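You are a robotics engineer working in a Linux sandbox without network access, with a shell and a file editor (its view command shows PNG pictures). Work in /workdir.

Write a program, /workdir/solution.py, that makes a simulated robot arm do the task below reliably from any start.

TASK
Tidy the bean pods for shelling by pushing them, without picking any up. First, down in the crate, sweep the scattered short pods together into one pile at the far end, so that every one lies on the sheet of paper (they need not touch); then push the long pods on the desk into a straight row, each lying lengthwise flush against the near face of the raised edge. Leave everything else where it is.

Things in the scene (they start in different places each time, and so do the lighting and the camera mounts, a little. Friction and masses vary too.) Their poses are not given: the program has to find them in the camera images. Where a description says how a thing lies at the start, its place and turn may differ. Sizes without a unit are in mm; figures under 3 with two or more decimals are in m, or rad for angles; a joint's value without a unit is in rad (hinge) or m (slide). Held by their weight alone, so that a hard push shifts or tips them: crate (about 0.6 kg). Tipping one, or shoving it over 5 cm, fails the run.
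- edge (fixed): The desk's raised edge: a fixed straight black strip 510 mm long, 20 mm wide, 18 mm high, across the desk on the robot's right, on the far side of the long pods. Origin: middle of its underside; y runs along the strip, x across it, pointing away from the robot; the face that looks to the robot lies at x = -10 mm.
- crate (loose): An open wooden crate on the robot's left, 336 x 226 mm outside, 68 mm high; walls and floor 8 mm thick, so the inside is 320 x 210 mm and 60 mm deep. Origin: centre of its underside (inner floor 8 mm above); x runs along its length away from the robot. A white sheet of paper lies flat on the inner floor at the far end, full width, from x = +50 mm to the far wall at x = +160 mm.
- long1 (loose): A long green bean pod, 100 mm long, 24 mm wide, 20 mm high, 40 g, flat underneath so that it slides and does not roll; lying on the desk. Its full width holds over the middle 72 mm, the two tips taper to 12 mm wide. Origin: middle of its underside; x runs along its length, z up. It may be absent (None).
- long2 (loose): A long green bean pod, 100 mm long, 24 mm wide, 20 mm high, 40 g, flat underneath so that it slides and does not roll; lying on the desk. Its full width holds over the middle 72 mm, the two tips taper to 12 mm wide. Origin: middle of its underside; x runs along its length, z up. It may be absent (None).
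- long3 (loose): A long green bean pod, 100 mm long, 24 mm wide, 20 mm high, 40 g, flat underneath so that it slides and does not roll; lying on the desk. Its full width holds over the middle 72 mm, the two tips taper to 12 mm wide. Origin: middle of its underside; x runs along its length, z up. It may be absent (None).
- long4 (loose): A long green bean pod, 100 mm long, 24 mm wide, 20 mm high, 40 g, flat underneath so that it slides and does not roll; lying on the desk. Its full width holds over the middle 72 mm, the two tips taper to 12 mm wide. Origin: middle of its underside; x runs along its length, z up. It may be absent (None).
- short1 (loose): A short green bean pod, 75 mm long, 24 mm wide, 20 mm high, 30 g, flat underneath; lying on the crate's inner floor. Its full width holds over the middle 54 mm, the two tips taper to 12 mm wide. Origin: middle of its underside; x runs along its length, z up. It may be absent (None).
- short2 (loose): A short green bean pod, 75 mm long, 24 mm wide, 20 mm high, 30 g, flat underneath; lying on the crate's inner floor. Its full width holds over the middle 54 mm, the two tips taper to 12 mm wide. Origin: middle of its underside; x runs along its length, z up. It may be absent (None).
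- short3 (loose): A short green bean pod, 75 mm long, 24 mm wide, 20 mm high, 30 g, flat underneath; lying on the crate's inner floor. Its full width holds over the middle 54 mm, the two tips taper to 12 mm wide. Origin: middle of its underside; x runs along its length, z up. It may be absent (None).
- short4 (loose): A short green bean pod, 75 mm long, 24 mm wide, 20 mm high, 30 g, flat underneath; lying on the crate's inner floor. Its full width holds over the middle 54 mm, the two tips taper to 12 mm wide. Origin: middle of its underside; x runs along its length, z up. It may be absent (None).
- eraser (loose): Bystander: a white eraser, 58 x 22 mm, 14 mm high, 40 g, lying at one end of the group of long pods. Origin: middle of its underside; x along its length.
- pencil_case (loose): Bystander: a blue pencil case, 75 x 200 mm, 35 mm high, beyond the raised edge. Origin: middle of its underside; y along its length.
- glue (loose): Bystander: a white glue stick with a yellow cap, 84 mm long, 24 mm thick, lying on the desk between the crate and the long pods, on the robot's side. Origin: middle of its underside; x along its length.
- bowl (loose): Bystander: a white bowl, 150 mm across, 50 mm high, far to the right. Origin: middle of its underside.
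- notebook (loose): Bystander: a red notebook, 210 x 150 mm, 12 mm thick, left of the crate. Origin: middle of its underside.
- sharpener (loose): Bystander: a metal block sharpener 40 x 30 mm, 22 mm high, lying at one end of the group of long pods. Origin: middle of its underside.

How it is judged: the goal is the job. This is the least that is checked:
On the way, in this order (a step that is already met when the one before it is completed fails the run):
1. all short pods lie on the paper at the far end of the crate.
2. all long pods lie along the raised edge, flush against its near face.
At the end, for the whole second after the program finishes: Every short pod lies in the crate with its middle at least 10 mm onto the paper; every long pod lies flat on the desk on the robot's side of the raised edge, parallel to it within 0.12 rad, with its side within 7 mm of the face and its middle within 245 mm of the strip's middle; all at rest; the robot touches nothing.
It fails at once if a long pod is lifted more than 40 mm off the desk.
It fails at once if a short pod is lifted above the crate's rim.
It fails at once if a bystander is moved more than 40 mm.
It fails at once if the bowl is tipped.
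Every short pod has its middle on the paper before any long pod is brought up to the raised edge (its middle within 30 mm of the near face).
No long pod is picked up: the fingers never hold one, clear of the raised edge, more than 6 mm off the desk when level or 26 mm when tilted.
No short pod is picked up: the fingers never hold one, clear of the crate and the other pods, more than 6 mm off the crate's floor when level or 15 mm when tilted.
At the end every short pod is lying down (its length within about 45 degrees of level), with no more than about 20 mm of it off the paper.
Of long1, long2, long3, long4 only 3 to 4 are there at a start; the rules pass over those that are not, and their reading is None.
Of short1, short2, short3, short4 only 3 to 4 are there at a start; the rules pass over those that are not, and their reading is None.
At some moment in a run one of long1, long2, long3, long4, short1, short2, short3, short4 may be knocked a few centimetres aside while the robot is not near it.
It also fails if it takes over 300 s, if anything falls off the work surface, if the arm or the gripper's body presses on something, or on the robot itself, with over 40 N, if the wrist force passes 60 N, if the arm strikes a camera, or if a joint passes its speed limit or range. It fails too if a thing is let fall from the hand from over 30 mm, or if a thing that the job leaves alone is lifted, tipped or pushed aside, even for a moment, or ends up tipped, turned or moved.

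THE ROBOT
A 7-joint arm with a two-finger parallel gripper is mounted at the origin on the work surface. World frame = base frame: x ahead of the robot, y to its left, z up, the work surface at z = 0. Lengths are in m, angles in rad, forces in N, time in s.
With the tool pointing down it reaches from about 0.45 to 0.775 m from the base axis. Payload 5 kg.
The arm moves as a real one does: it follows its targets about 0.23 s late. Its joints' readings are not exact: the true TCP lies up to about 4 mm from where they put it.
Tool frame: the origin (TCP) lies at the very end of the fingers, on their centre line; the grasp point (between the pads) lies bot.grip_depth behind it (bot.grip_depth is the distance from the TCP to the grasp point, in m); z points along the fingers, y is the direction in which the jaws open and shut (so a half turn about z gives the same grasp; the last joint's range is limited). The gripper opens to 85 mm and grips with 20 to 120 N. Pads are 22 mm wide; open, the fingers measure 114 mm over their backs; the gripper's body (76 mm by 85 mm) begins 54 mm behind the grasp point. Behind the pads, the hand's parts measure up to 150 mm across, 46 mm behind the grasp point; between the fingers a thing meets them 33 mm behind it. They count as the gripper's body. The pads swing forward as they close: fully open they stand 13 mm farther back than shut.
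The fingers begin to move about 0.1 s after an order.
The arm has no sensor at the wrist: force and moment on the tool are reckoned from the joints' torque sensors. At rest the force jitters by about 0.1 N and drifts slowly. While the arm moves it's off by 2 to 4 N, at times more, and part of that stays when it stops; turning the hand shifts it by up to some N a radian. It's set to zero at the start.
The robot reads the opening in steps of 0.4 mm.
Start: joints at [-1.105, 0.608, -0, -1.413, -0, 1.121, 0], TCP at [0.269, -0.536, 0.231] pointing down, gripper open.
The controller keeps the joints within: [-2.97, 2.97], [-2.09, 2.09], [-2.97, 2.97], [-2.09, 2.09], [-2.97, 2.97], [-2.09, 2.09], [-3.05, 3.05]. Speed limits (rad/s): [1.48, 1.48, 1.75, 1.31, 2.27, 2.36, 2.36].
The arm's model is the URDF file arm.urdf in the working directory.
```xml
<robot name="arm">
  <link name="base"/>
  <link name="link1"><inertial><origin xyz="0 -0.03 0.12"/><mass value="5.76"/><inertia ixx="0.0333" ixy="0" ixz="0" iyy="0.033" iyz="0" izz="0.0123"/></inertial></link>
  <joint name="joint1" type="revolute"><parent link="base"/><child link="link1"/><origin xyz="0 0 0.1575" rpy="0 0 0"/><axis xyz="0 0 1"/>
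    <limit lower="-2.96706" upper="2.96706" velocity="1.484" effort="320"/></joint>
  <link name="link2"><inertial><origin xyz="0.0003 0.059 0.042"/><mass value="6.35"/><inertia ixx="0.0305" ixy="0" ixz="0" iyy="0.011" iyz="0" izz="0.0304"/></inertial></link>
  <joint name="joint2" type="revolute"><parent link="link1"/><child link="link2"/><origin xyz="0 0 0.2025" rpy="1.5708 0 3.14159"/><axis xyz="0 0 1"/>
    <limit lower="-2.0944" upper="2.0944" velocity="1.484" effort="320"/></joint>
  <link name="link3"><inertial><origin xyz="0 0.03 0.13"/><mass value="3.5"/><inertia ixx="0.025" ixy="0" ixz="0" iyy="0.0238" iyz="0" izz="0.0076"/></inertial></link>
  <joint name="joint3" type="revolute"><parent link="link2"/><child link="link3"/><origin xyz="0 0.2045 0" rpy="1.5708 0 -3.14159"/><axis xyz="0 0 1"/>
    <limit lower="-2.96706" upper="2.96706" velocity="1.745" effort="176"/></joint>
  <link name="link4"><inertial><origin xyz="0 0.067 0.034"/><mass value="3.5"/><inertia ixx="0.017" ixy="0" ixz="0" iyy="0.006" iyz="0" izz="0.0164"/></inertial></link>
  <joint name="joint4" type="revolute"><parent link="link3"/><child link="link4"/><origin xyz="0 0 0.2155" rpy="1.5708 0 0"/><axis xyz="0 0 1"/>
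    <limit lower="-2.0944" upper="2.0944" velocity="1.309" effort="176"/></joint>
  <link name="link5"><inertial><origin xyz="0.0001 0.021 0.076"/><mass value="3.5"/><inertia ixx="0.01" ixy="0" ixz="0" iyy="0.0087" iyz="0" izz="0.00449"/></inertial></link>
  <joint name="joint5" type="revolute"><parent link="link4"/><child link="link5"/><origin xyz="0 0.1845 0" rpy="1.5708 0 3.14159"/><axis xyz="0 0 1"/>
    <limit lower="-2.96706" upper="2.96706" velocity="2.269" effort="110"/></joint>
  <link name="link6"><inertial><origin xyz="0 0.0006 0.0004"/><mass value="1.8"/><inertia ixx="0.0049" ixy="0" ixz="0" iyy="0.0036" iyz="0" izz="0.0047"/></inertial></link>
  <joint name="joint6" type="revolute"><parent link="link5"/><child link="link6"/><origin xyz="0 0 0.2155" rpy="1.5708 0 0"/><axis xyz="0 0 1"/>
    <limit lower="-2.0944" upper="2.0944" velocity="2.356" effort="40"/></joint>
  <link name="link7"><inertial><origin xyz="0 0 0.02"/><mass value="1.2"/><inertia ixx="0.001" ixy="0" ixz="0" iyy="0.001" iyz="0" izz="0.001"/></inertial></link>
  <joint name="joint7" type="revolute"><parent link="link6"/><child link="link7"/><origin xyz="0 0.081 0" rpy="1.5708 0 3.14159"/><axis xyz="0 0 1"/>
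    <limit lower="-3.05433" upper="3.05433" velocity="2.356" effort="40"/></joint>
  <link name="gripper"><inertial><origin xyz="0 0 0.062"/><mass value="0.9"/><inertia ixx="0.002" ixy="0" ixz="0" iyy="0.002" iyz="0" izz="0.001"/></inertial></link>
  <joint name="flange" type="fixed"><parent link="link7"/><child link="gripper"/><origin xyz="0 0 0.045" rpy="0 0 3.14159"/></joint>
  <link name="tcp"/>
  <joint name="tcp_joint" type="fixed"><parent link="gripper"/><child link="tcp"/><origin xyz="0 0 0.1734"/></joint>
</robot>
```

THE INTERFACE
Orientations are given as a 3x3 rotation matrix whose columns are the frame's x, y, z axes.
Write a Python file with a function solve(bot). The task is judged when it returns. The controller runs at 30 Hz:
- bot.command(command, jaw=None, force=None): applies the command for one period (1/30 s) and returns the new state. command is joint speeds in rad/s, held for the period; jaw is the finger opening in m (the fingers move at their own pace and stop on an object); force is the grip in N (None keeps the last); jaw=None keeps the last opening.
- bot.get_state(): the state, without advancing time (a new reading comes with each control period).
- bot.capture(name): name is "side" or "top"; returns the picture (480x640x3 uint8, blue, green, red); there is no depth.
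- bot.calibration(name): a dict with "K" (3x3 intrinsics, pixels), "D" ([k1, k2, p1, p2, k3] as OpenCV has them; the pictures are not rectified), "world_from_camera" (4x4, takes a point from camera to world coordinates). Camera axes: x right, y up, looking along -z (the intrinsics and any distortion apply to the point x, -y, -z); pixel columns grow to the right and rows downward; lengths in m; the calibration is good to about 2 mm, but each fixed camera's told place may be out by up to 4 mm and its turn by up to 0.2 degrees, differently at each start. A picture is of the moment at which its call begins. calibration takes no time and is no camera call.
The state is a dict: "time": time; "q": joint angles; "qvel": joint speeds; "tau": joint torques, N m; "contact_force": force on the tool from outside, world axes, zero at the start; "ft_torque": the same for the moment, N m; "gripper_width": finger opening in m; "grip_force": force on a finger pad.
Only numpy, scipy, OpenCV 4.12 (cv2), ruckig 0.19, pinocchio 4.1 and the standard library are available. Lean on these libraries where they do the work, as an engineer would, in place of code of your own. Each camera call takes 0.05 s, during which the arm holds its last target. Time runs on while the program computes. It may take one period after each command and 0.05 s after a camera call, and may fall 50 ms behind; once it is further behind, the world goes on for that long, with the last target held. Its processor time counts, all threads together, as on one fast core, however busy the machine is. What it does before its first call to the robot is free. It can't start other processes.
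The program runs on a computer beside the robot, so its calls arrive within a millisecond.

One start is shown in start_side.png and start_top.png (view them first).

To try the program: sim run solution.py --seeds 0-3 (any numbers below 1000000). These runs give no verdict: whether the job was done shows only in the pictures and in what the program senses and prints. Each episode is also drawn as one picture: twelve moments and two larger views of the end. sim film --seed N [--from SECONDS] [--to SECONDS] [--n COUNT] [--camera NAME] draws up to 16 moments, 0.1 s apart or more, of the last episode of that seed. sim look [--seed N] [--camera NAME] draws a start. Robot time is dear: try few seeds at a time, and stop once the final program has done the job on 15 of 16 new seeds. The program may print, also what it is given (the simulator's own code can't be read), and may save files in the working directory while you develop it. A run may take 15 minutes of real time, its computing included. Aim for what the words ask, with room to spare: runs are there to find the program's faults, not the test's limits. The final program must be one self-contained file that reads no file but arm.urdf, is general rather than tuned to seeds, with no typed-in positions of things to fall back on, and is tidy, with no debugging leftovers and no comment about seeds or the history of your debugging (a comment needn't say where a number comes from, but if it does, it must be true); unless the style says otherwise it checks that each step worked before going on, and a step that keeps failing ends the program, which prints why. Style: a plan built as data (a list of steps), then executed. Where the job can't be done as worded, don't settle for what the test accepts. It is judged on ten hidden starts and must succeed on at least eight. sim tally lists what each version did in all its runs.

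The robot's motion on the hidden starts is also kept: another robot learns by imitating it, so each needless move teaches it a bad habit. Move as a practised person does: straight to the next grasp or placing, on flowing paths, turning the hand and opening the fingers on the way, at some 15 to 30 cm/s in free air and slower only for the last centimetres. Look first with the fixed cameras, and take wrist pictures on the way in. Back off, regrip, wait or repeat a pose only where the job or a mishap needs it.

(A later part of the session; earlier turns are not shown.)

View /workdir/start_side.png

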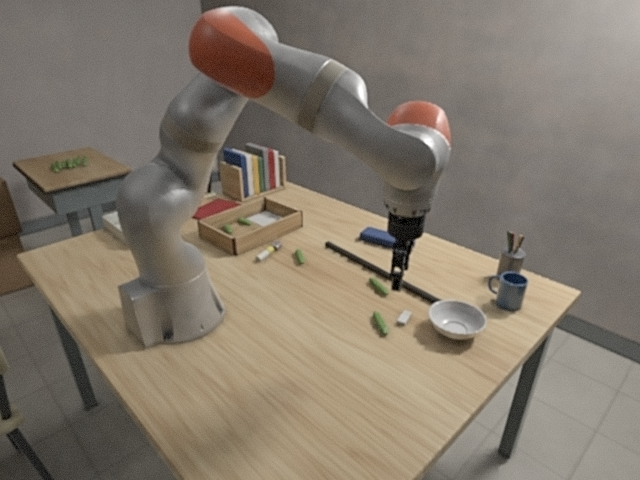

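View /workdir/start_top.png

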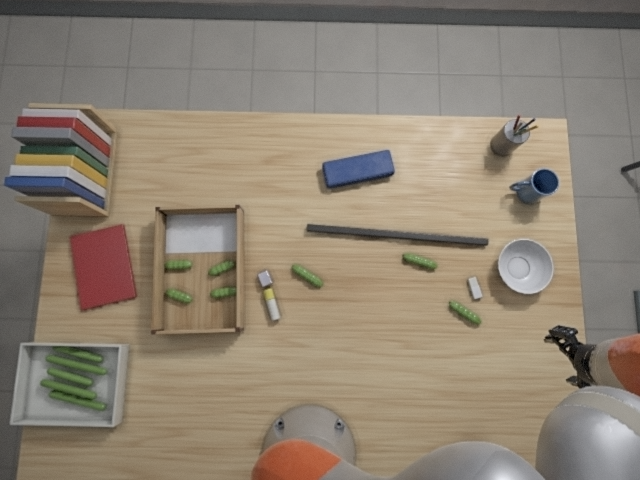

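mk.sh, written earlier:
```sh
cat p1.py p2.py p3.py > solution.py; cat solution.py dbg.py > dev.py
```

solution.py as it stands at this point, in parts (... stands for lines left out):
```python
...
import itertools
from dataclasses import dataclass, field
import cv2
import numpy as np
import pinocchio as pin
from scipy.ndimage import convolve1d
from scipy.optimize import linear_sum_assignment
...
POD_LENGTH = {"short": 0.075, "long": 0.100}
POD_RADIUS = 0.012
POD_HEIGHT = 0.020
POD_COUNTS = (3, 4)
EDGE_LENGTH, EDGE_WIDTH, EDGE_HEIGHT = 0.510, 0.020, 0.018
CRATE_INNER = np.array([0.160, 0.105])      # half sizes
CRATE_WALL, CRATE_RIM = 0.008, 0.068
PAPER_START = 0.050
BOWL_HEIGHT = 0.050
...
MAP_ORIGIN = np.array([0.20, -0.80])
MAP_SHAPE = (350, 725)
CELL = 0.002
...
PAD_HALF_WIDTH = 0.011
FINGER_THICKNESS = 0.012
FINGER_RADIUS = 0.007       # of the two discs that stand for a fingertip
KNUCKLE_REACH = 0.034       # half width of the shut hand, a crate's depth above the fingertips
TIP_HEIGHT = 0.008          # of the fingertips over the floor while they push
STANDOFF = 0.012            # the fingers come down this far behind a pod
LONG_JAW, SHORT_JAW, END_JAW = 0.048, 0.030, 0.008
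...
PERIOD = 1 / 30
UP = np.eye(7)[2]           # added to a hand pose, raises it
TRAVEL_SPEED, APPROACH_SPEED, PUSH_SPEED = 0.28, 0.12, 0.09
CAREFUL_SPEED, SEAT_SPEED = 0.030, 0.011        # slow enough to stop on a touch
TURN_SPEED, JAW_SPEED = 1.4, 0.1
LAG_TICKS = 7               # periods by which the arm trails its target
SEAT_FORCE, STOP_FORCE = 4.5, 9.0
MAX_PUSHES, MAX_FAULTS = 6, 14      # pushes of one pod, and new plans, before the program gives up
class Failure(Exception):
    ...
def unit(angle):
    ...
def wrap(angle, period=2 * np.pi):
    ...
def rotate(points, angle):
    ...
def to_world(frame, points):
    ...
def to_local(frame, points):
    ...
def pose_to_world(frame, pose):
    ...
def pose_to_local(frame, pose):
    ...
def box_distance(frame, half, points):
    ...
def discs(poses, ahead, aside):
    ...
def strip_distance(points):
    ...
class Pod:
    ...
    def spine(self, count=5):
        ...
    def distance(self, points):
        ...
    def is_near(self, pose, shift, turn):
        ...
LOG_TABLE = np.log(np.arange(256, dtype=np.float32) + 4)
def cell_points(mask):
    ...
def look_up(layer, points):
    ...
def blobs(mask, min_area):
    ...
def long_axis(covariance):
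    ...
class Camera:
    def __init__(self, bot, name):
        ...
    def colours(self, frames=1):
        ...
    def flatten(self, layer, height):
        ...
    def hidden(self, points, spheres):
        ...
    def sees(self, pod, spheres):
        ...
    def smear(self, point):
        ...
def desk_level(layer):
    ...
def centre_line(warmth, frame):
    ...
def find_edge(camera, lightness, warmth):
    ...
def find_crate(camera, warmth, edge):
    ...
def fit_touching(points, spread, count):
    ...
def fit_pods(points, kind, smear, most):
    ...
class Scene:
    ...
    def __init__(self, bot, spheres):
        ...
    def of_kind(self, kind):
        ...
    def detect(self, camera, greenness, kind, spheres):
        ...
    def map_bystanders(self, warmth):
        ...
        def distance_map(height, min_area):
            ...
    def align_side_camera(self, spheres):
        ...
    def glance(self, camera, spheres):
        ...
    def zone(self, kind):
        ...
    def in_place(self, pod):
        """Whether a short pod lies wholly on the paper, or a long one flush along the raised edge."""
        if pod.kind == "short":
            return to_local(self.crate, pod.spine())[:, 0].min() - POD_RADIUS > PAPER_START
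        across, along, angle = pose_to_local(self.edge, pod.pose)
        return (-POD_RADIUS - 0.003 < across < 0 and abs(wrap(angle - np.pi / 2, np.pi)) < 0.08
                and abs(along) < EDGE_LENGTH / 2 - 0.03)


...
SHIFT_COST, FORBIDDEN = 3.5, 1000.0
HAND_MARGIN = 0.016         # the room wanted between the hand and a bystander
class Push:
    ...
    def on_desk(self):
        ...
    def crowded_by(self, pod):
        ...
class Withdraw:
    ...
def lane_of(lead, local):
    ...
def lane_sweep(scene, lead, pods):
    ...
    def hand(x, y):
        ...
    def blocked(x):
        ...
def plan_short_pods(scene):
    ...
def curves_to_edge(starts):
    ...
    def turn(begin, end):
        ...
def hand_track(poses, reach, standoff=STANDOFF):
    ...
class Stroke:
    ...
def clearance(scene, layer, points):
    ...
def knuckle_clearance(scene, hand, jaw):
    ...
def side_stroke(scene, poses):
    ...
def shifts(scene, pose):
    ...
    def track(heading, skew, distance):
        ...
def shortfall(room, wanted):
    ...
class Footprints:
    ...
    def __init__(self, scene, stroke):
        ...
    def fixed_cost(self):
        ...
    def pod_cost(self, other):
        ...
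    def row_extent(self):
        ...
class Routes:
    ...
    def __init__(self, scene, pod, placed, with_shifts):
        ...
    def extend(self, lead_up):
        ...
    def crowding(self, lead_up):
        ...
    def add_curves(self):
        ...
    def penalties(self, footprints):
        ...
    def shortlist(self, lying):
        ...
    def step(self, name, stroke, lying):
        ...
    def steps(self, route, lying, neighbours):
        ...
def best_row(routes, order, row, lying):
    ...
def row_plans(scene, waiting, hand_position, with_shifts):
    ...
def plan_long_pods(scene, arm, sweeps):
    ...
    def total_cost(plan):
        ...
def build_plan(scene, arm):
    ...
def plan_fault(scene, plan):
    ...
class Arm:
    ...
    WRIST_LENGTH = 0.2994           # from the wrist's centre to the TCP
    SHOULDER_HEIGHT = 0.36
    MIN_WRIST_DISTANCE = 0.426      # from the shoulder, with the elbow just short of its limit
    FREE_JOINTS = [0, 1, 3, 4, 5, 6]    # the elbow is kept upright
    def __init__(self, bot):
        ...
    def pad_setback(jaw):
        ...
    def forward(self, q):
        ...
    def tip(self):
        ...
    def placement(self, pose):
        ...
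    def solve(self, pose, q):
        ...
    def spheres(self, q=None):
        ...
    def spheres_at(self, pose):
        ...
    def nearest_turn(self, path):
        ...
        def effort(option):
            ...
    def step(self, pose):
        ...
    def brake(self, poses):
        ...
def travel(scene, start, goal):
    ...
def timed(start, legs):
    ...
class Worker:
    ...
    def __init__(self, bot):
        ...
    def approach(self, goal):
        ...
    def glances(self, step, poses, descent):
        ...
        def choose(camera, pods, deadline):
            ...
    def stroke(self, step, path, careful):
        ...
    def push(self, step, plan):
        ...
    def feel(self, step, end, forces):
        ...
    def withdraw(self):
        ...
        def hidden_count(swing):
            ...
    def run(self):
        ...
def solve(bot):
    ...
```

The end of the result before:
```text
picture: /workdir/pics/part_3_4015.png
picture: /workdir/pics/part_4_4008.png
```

```bash
cd /workdir && sim film --seed 4013 --from 10 --to 35 --n 16 --camera top; python -c "
import cv2
im=cv2.imread('pics/film_137_4013.png');print(im.shape)
c=im[675+175:675+245,130:230];cv2.imwrite('b.png',cv2.resize(c,None,fx=10,fy=10,interpolation=cv2.INTER_CUBIC))"; cat dbg.py; cat fake.py | head -80; cat fuzz.py
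```

View /workdir/b.png

View /workdir/pics/part_3_4015.png

View /workdir/pics/part_4_4008.png

```text
picture: /workdir/pics/part_5_4013.png
(1125, 1200, 3)


# ---- development logging
import pickle, os, time as _t
_solve=solve; _W=Worker; LOG={'cmd':[],'img':[],'ev':[]}
class Worker(_W):
    def __init__(s,bot):
        super().__init__(bot); LOG['w']=s
    def push(s,step,plan):
        t0=s.arm.state['time']; r=super().push(step,plan)
        LOG['ev'].append((t0,s.arm.state['time'],step.name,step.path,list(step.after.values()),r))
        if step.seat: print('         edge_error',None if s.edge_error is None else round(s.edge_error*1e3,1))
        return r
_g=Scene.glance
def _gl(s,c,sp):
    old=[p.pose for p in s.pods]; seen=[p.seen for p in s.pods]; _g(s,c,sp)
    o=[]
    for p,q,sn in zip(s.pods,old,seen):
        f=s.edge if p.kind=='long' else s.crate
        if p.lost: o.append(p.kind[0]+':LOST')
        elif p.pose is not q:
            d=pose_to_local(f,p.pose)-pose_to_local(f,q)
            if not sn or np.hypot(*d[:2])>.003: o.append('%s%s:(%.0f,%.0f,%.0f)'%(p.kind[0],'' if sn else '*',d[0]*1e3,d[1]*1e3,np.degrees(wrap(d[2],np.pi))))
    print('           glance',c.name,'vis',''.join('1' if c.sees(p,sp) else '0' for p in s.pods),*o)
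Scene.glance=_gl
class _B:
    def __init__(s,b): s.b=b
    def __getattr__(s,n): return getattr(s.b,n)
    def command(s,v,jaw=None):
        st=s.b.command(v,jaw=jaw); LOG['cmd'].append((np.array(v),jaw,st)); return st
    def capture(s,n):
        im=s.b.capture(n); LOG['img'].append((n,s.b.get_state(),im)); return im
def solve(bot):
    try: _solve(_B(bot))
    finally:
        w=LOG.pop('w',None)
        if w:
            s=w.scene
            print('END t=%.1f'%bot.get_state()['time'],'long',*['(%.1f,%.0f,%.1f)'%((lambda a:(-a[0]*1e3-12,a[1]*1e3,np.degrees(wrap(a[2]-np.pi/2,np.pi))))(pose_to_local(s.edge,p.pose))) for p in s.of_kind('long')],'short',*['(%.0f,%.0f,%.0f)'%((lambda a:(a[0]*1e3,a[1]*1e3,np.degrees(wrap(a[2]-np.pi/2,np.pi))))(pose_to_local(s.crate,p.pose))) for p in s.of_kind('short')])
        LOG['ct']=bot.calibration('top'); LOG['cs']=bot.calibration('side')
        pickle.dump(LOG,open('logs/%d.pk'%int(abs(LOG['ct']['world_from_camera'][0,3])*1e6),'wb'))
        print('log',int(abs(LOG['ct']['world_from_camera'][0,3])*1e6))
# kinematic dry run: no physics, pictures are the start's
import solution as S, numpy as np, pinocchio as pin, sys,time
from tp import B
class F(B):
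    def __init__(s,i): super().__init__(i); s.st=dict(s.d['st']); s.log=[]
    def get_state(s): return s.st
    def command(s,v,jaw=None):
        s.st=dict(s.st); s.st['q']=s.st['q']+v/30; s.st['time']+=1/30; s.log.append(np.r_[s.st['q'],v]); return s.st
S.Scene.glance=lambda s,c,sp:[setattr(p,'seen',True) for p in s.pods if c is s.top and c.sees(p,sp)]
np.set_printoptions(precision=2,suppress=True,linewidth=200)
for i in range(32,81):
    b=F(i); w=S.Worker(b); plan=S.build_plan(w.scene,w.arm); r=[]
    while plan:
        st=plan[0]
        x=w.push(st,plan) if isinstance(st,S.Push) else w.withdraw()
        if x and 'felt' not in x: r.append(x)
        for p in w.scene.pods: p.lost=False
        plan.pop(0)
    L=np.array(b.log); print(i,'%.1f'%b.st['time'],np.abs(L[:,:7]).max(0),(np.abs(L[:,7:])/w.arm.model.velocityLimit).max(0),w.arm.pose[:2],r)
import sys,time,copy
exec(open('solution.py').read().replace("    if not plans or plans[0][0] > FOR","    global COST; COST=plans[0][0] if plans else 999\n    if not plans or plans[0][0] > FOR"))
from tp import B
rng=np.random.default_rng(1); sp=np.array([[0,0,.36,.1]]); o=[]; C=[]
def outline(p,q):
    l=POD_LENGTH[p.kind]/2; return to_world(q,[(-l,-.006),(-l*.72,-.012),(l*.72,-.012),(l,-.006),(l,.006),(l*.72,.012),(-l*.72,.012),(-l,.006)])
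def draw(s,b,plan,txt):
    im=cv2.resize(s.top.flatten(b.capture('top'),.01),None,fx=2,fy=2)//3+150
    def L(P,c,cl=True): cv2.polylines(im,[np.int32(((np.array(P)-MAP_ORIGIN)/CELL*2+.5)[:,::-1]*16)],cl,c,1,cv2.LINE_AA,4)
    for p in s.pods: cv2.fillPoly(im,[np.int32(((outline(p,p.pose)-MAP_ORIGIN)/CELL*2+.5)[:,::-1])],(0,140,0))
    for k,st in enumerate(plan[:-1]):
        c=[(255,0,0),(0,0,255),(255,0,255),(0,120,255),(155,155,0),(0,0,0),(255,255,255)][k%7]
        for sg in (-1,1):
            h=st.path[0]; j=h[6]/2
            L(to_world(h[[0,1,3]],[(-.011,sg*j),(.011,sg*j),(.011,sg*(j+.01)),(-.011,sg*(j+.01))]),c)
            L([to_world(h[[0,1,3]],(.011,sg*(j+.005))) for h in st.path],c,False)
        for p,q in st.after.items(): L(outline(p,q),c)
    im=im[::-1,::-1][160:590,180:1200].copy(); cv2.putText(im,txt,(5,25),0,1,(0,0,0),2); return im
kind=sys.argv[1]
for i in range(32):
    b=B(i); s=Scene(b,sp); arm=Arm(b); plan0=build_plan(s,arm); p0=[p.pose for p in s.pods]
    for tr in range(6 if kind=='long' else 12):
        for p,q in zip(s.pods,p0): p.pose=q
        k=rng.integers(2,len(plan0)) if kind=='long' else rng.choice([0,len(plan0)-1])
        for st in plan0[:k]:
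            for p,q in st.after.items(): p.pose=q
        for _ in range(100):
            p=rng.choice(s.of_kind(kind)); q=p.pose+np.r_[rng.uniform(.025,.05)*unit(rng.uniform(0,7)),rng.uniform(-.5,.5)]
            S_=Pod(kind,q).spine(9)
            ok=all(x.distance(S_).min()>.012 for x in s.pods if x is not p)
            if kind=='long': ok=ok and look_up(s.bystander_distance,S_).min()>.02 and to_local(s.edge,S_)[:,0].max()<-.011
            else: ok=ok and (np.abs(to_local(s.crate,S_))<CRATE_INNER-.012).all()
            if ok: p.pose=q; break
        COST=0
        try: plan=build_plan(s,arm)
        except Failure as e: plan=[0]; print(i,e)
        C.append(COST)
        if kind=='long':
            if COST>30: o.append((COST,draw(s,b,plan,'%d c%.0f'%(i,COST))))
        else:
            sw=[x for x in plan if isinstance(x,Push) and not x.on_desk]
            if sw: o.append((rng.random(),draw(s,b,sw+[0],str(i))[:,:400]))
if kind=='long':
    print(np.percentile(C,[50,75,90,95,98,100]),len(o),len(C))
    o=[x[1] for x in sorted(o,key=lambda x:-x[0])][:8]
    while len(o)<8:o.append(o[0]*0)
    cv2.imwrite('a.png',np.vstack([np.hstack(o[2*i:2*i+2]) for i in range(4)]))
else:
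    o=[x[1] for x in sorted(o,key=lambda x:-x[0])][:20]
    cv2.imwrite('b.png',np.vstack([np.hstack(o[5*i:5*i+5]) for i in range(4)]))
```

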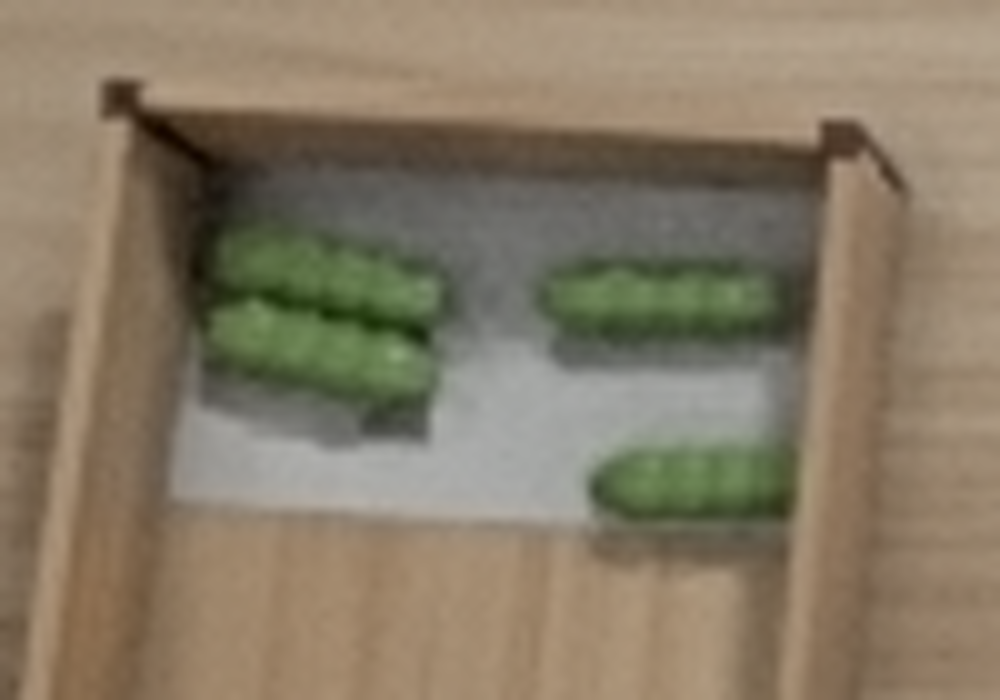

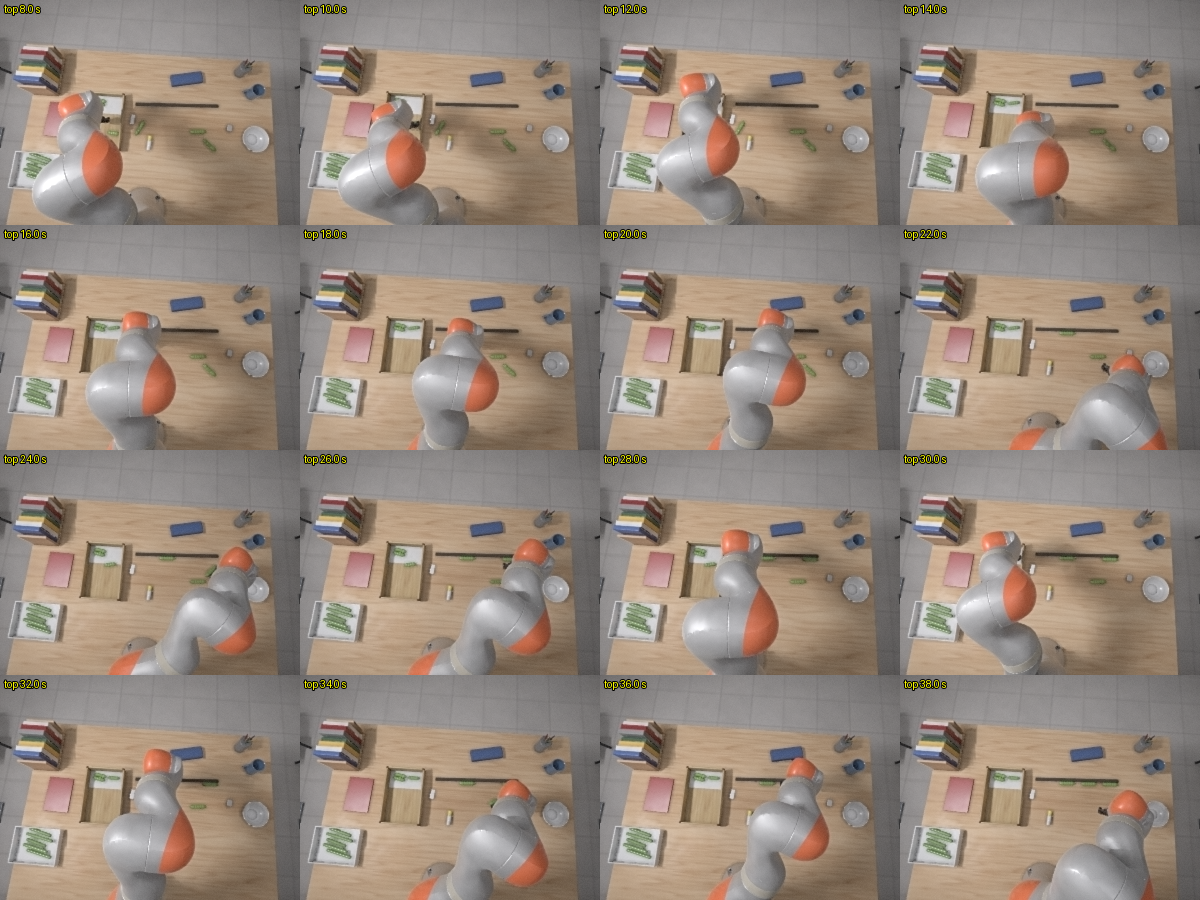

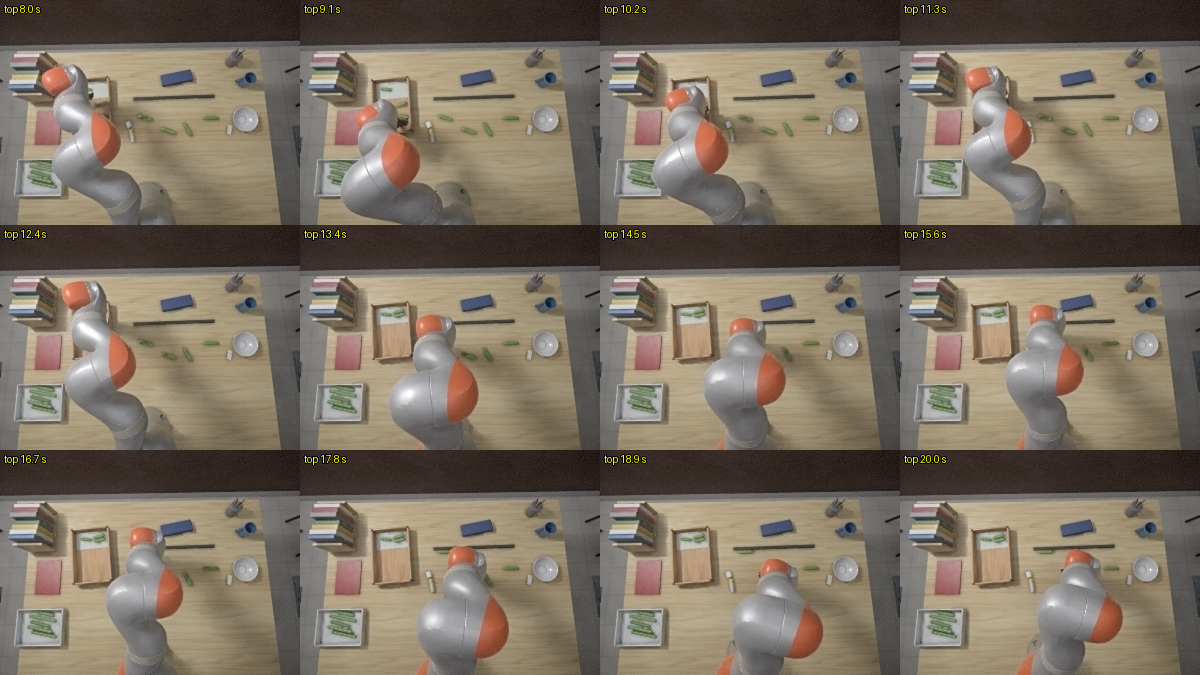

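```bash
cd /workdir && cp solution.py solution_v13.py && python - <<'E'
import glob
def rep(a,b):
    n=0
    for f in ('p1.py','p2.py','p3.py'):
        s=open(f).read()
        if a in s: assert s.count(a)==1; open(f,'w').write(s.replace(a,b)); n+=1
    assert n==1,a
rep('''        """Whether a short pod lies wholly on the paper, or a long one flush along the raised edge."""
        if pod.kind == "short":
            return to_local(self.crate, pod.spine())[:, 0].min() - POD_RADIUS > PAPER_START
''','''        """Whether a short pod lies wholly and well on the paper, or a long one flush along the raised edge."""
        if pod.kind == "short":
            onto_paper = to_local(self.crate, pod.spine())[:, 0] - PAPER_START
            return onto_paper.min() > POD_RADIUS and onto_paper.mean() > POD_RADIUS + 0.010
''')
E
sh mk.sh; diff solution_v13.py solution.py; python fake.py 2>&1 | awk '{print $1,$2,$NF}' | tr '\n' ';'; echo; sim run solution.py --seeds 4013
```

View /workdir/pics/part_5_4013.png

```text
399c399
<         """Whether a short pod lies wholly on the paper, or a long one flush along the raised edge."""
---
>         """Whether a short pod lies wholly and well on the paper, or a long one flush along the raised edge."""
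401c401,402
<             return to_local(self.crate, pod.spine())[:, 0].min() - POD_RADIUS > PAPER_START
---
>             onto_paper = to_local(self.crate, pod.spine())[:, 0] - PAPER_START
>             return onto_paper.min() > POD_RADIUS and onto_paper.mean() > POD_RADIUS + 0.010
32 35.3 [];33 34.9 [];34 34.9 [];35 35.1 [];36 41.4 [];37 36.6 [];38 29.3 [];39 28.6 [];40 29.7 [];41 37.4 [];42 40.6 [];43 30.8 [];44 29.9 [];45 28.9 [];46 29.8 [];47 36.3 [];48 29.5 [];49 35.7 [];50 32.0 [];51 35.0 [];52 27.2 [];53 29.4 [];54 28.3 [];55 33.9 [];56 30.3 [];57 28.9 [];58 39.8 [];59 34.1 [];60 35.9 [];61 39.8 [];62 37.3 [];63 35.9 [];64 36.8 [];65 38.3 [];66 37.6 [];67 27.8 [];68 36.7 [];69 28.2 [];70 37.6 [];71 31.5 [];72 28.3 [];73 28.9 [];74 31.6 [];75 33.1 [];76 31.2 [];77 25.9 [];78 33.1 [];79 37.4 [];80 37.0 [];
seed 4013: ran (40.42 s, 0.88 s of it while the program computed)
  peaks (forces smoothed over 0.04 s; joint_speed as a share of its limit): {'wrist_N': 15.25, 'joint_speed': 0.63}
  printed:
      0.0 s: sweep 2 short pod(s) onto the paper
      7.7 s: sweep 2 short pod(s) onto the paper
     11.8 s: push a long pod to the edge
     17.7 s: push a long pod to the edge
             a short pod is out of place: planning again
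     19.1 s: sweep 2 short pod(s) onto the paper
     22.5 s: push a long pod to the edge
     28.5 s: push a long pod to the edge
     32.0 s: push a long pod to the edge
     37.5 s: withdraw and check
    Done: the short pods are on the paper, and the long pods in a row along the edge.
seed 4013 drawn, picture: /workdir/pics/film_138_4013.png
1 run
```

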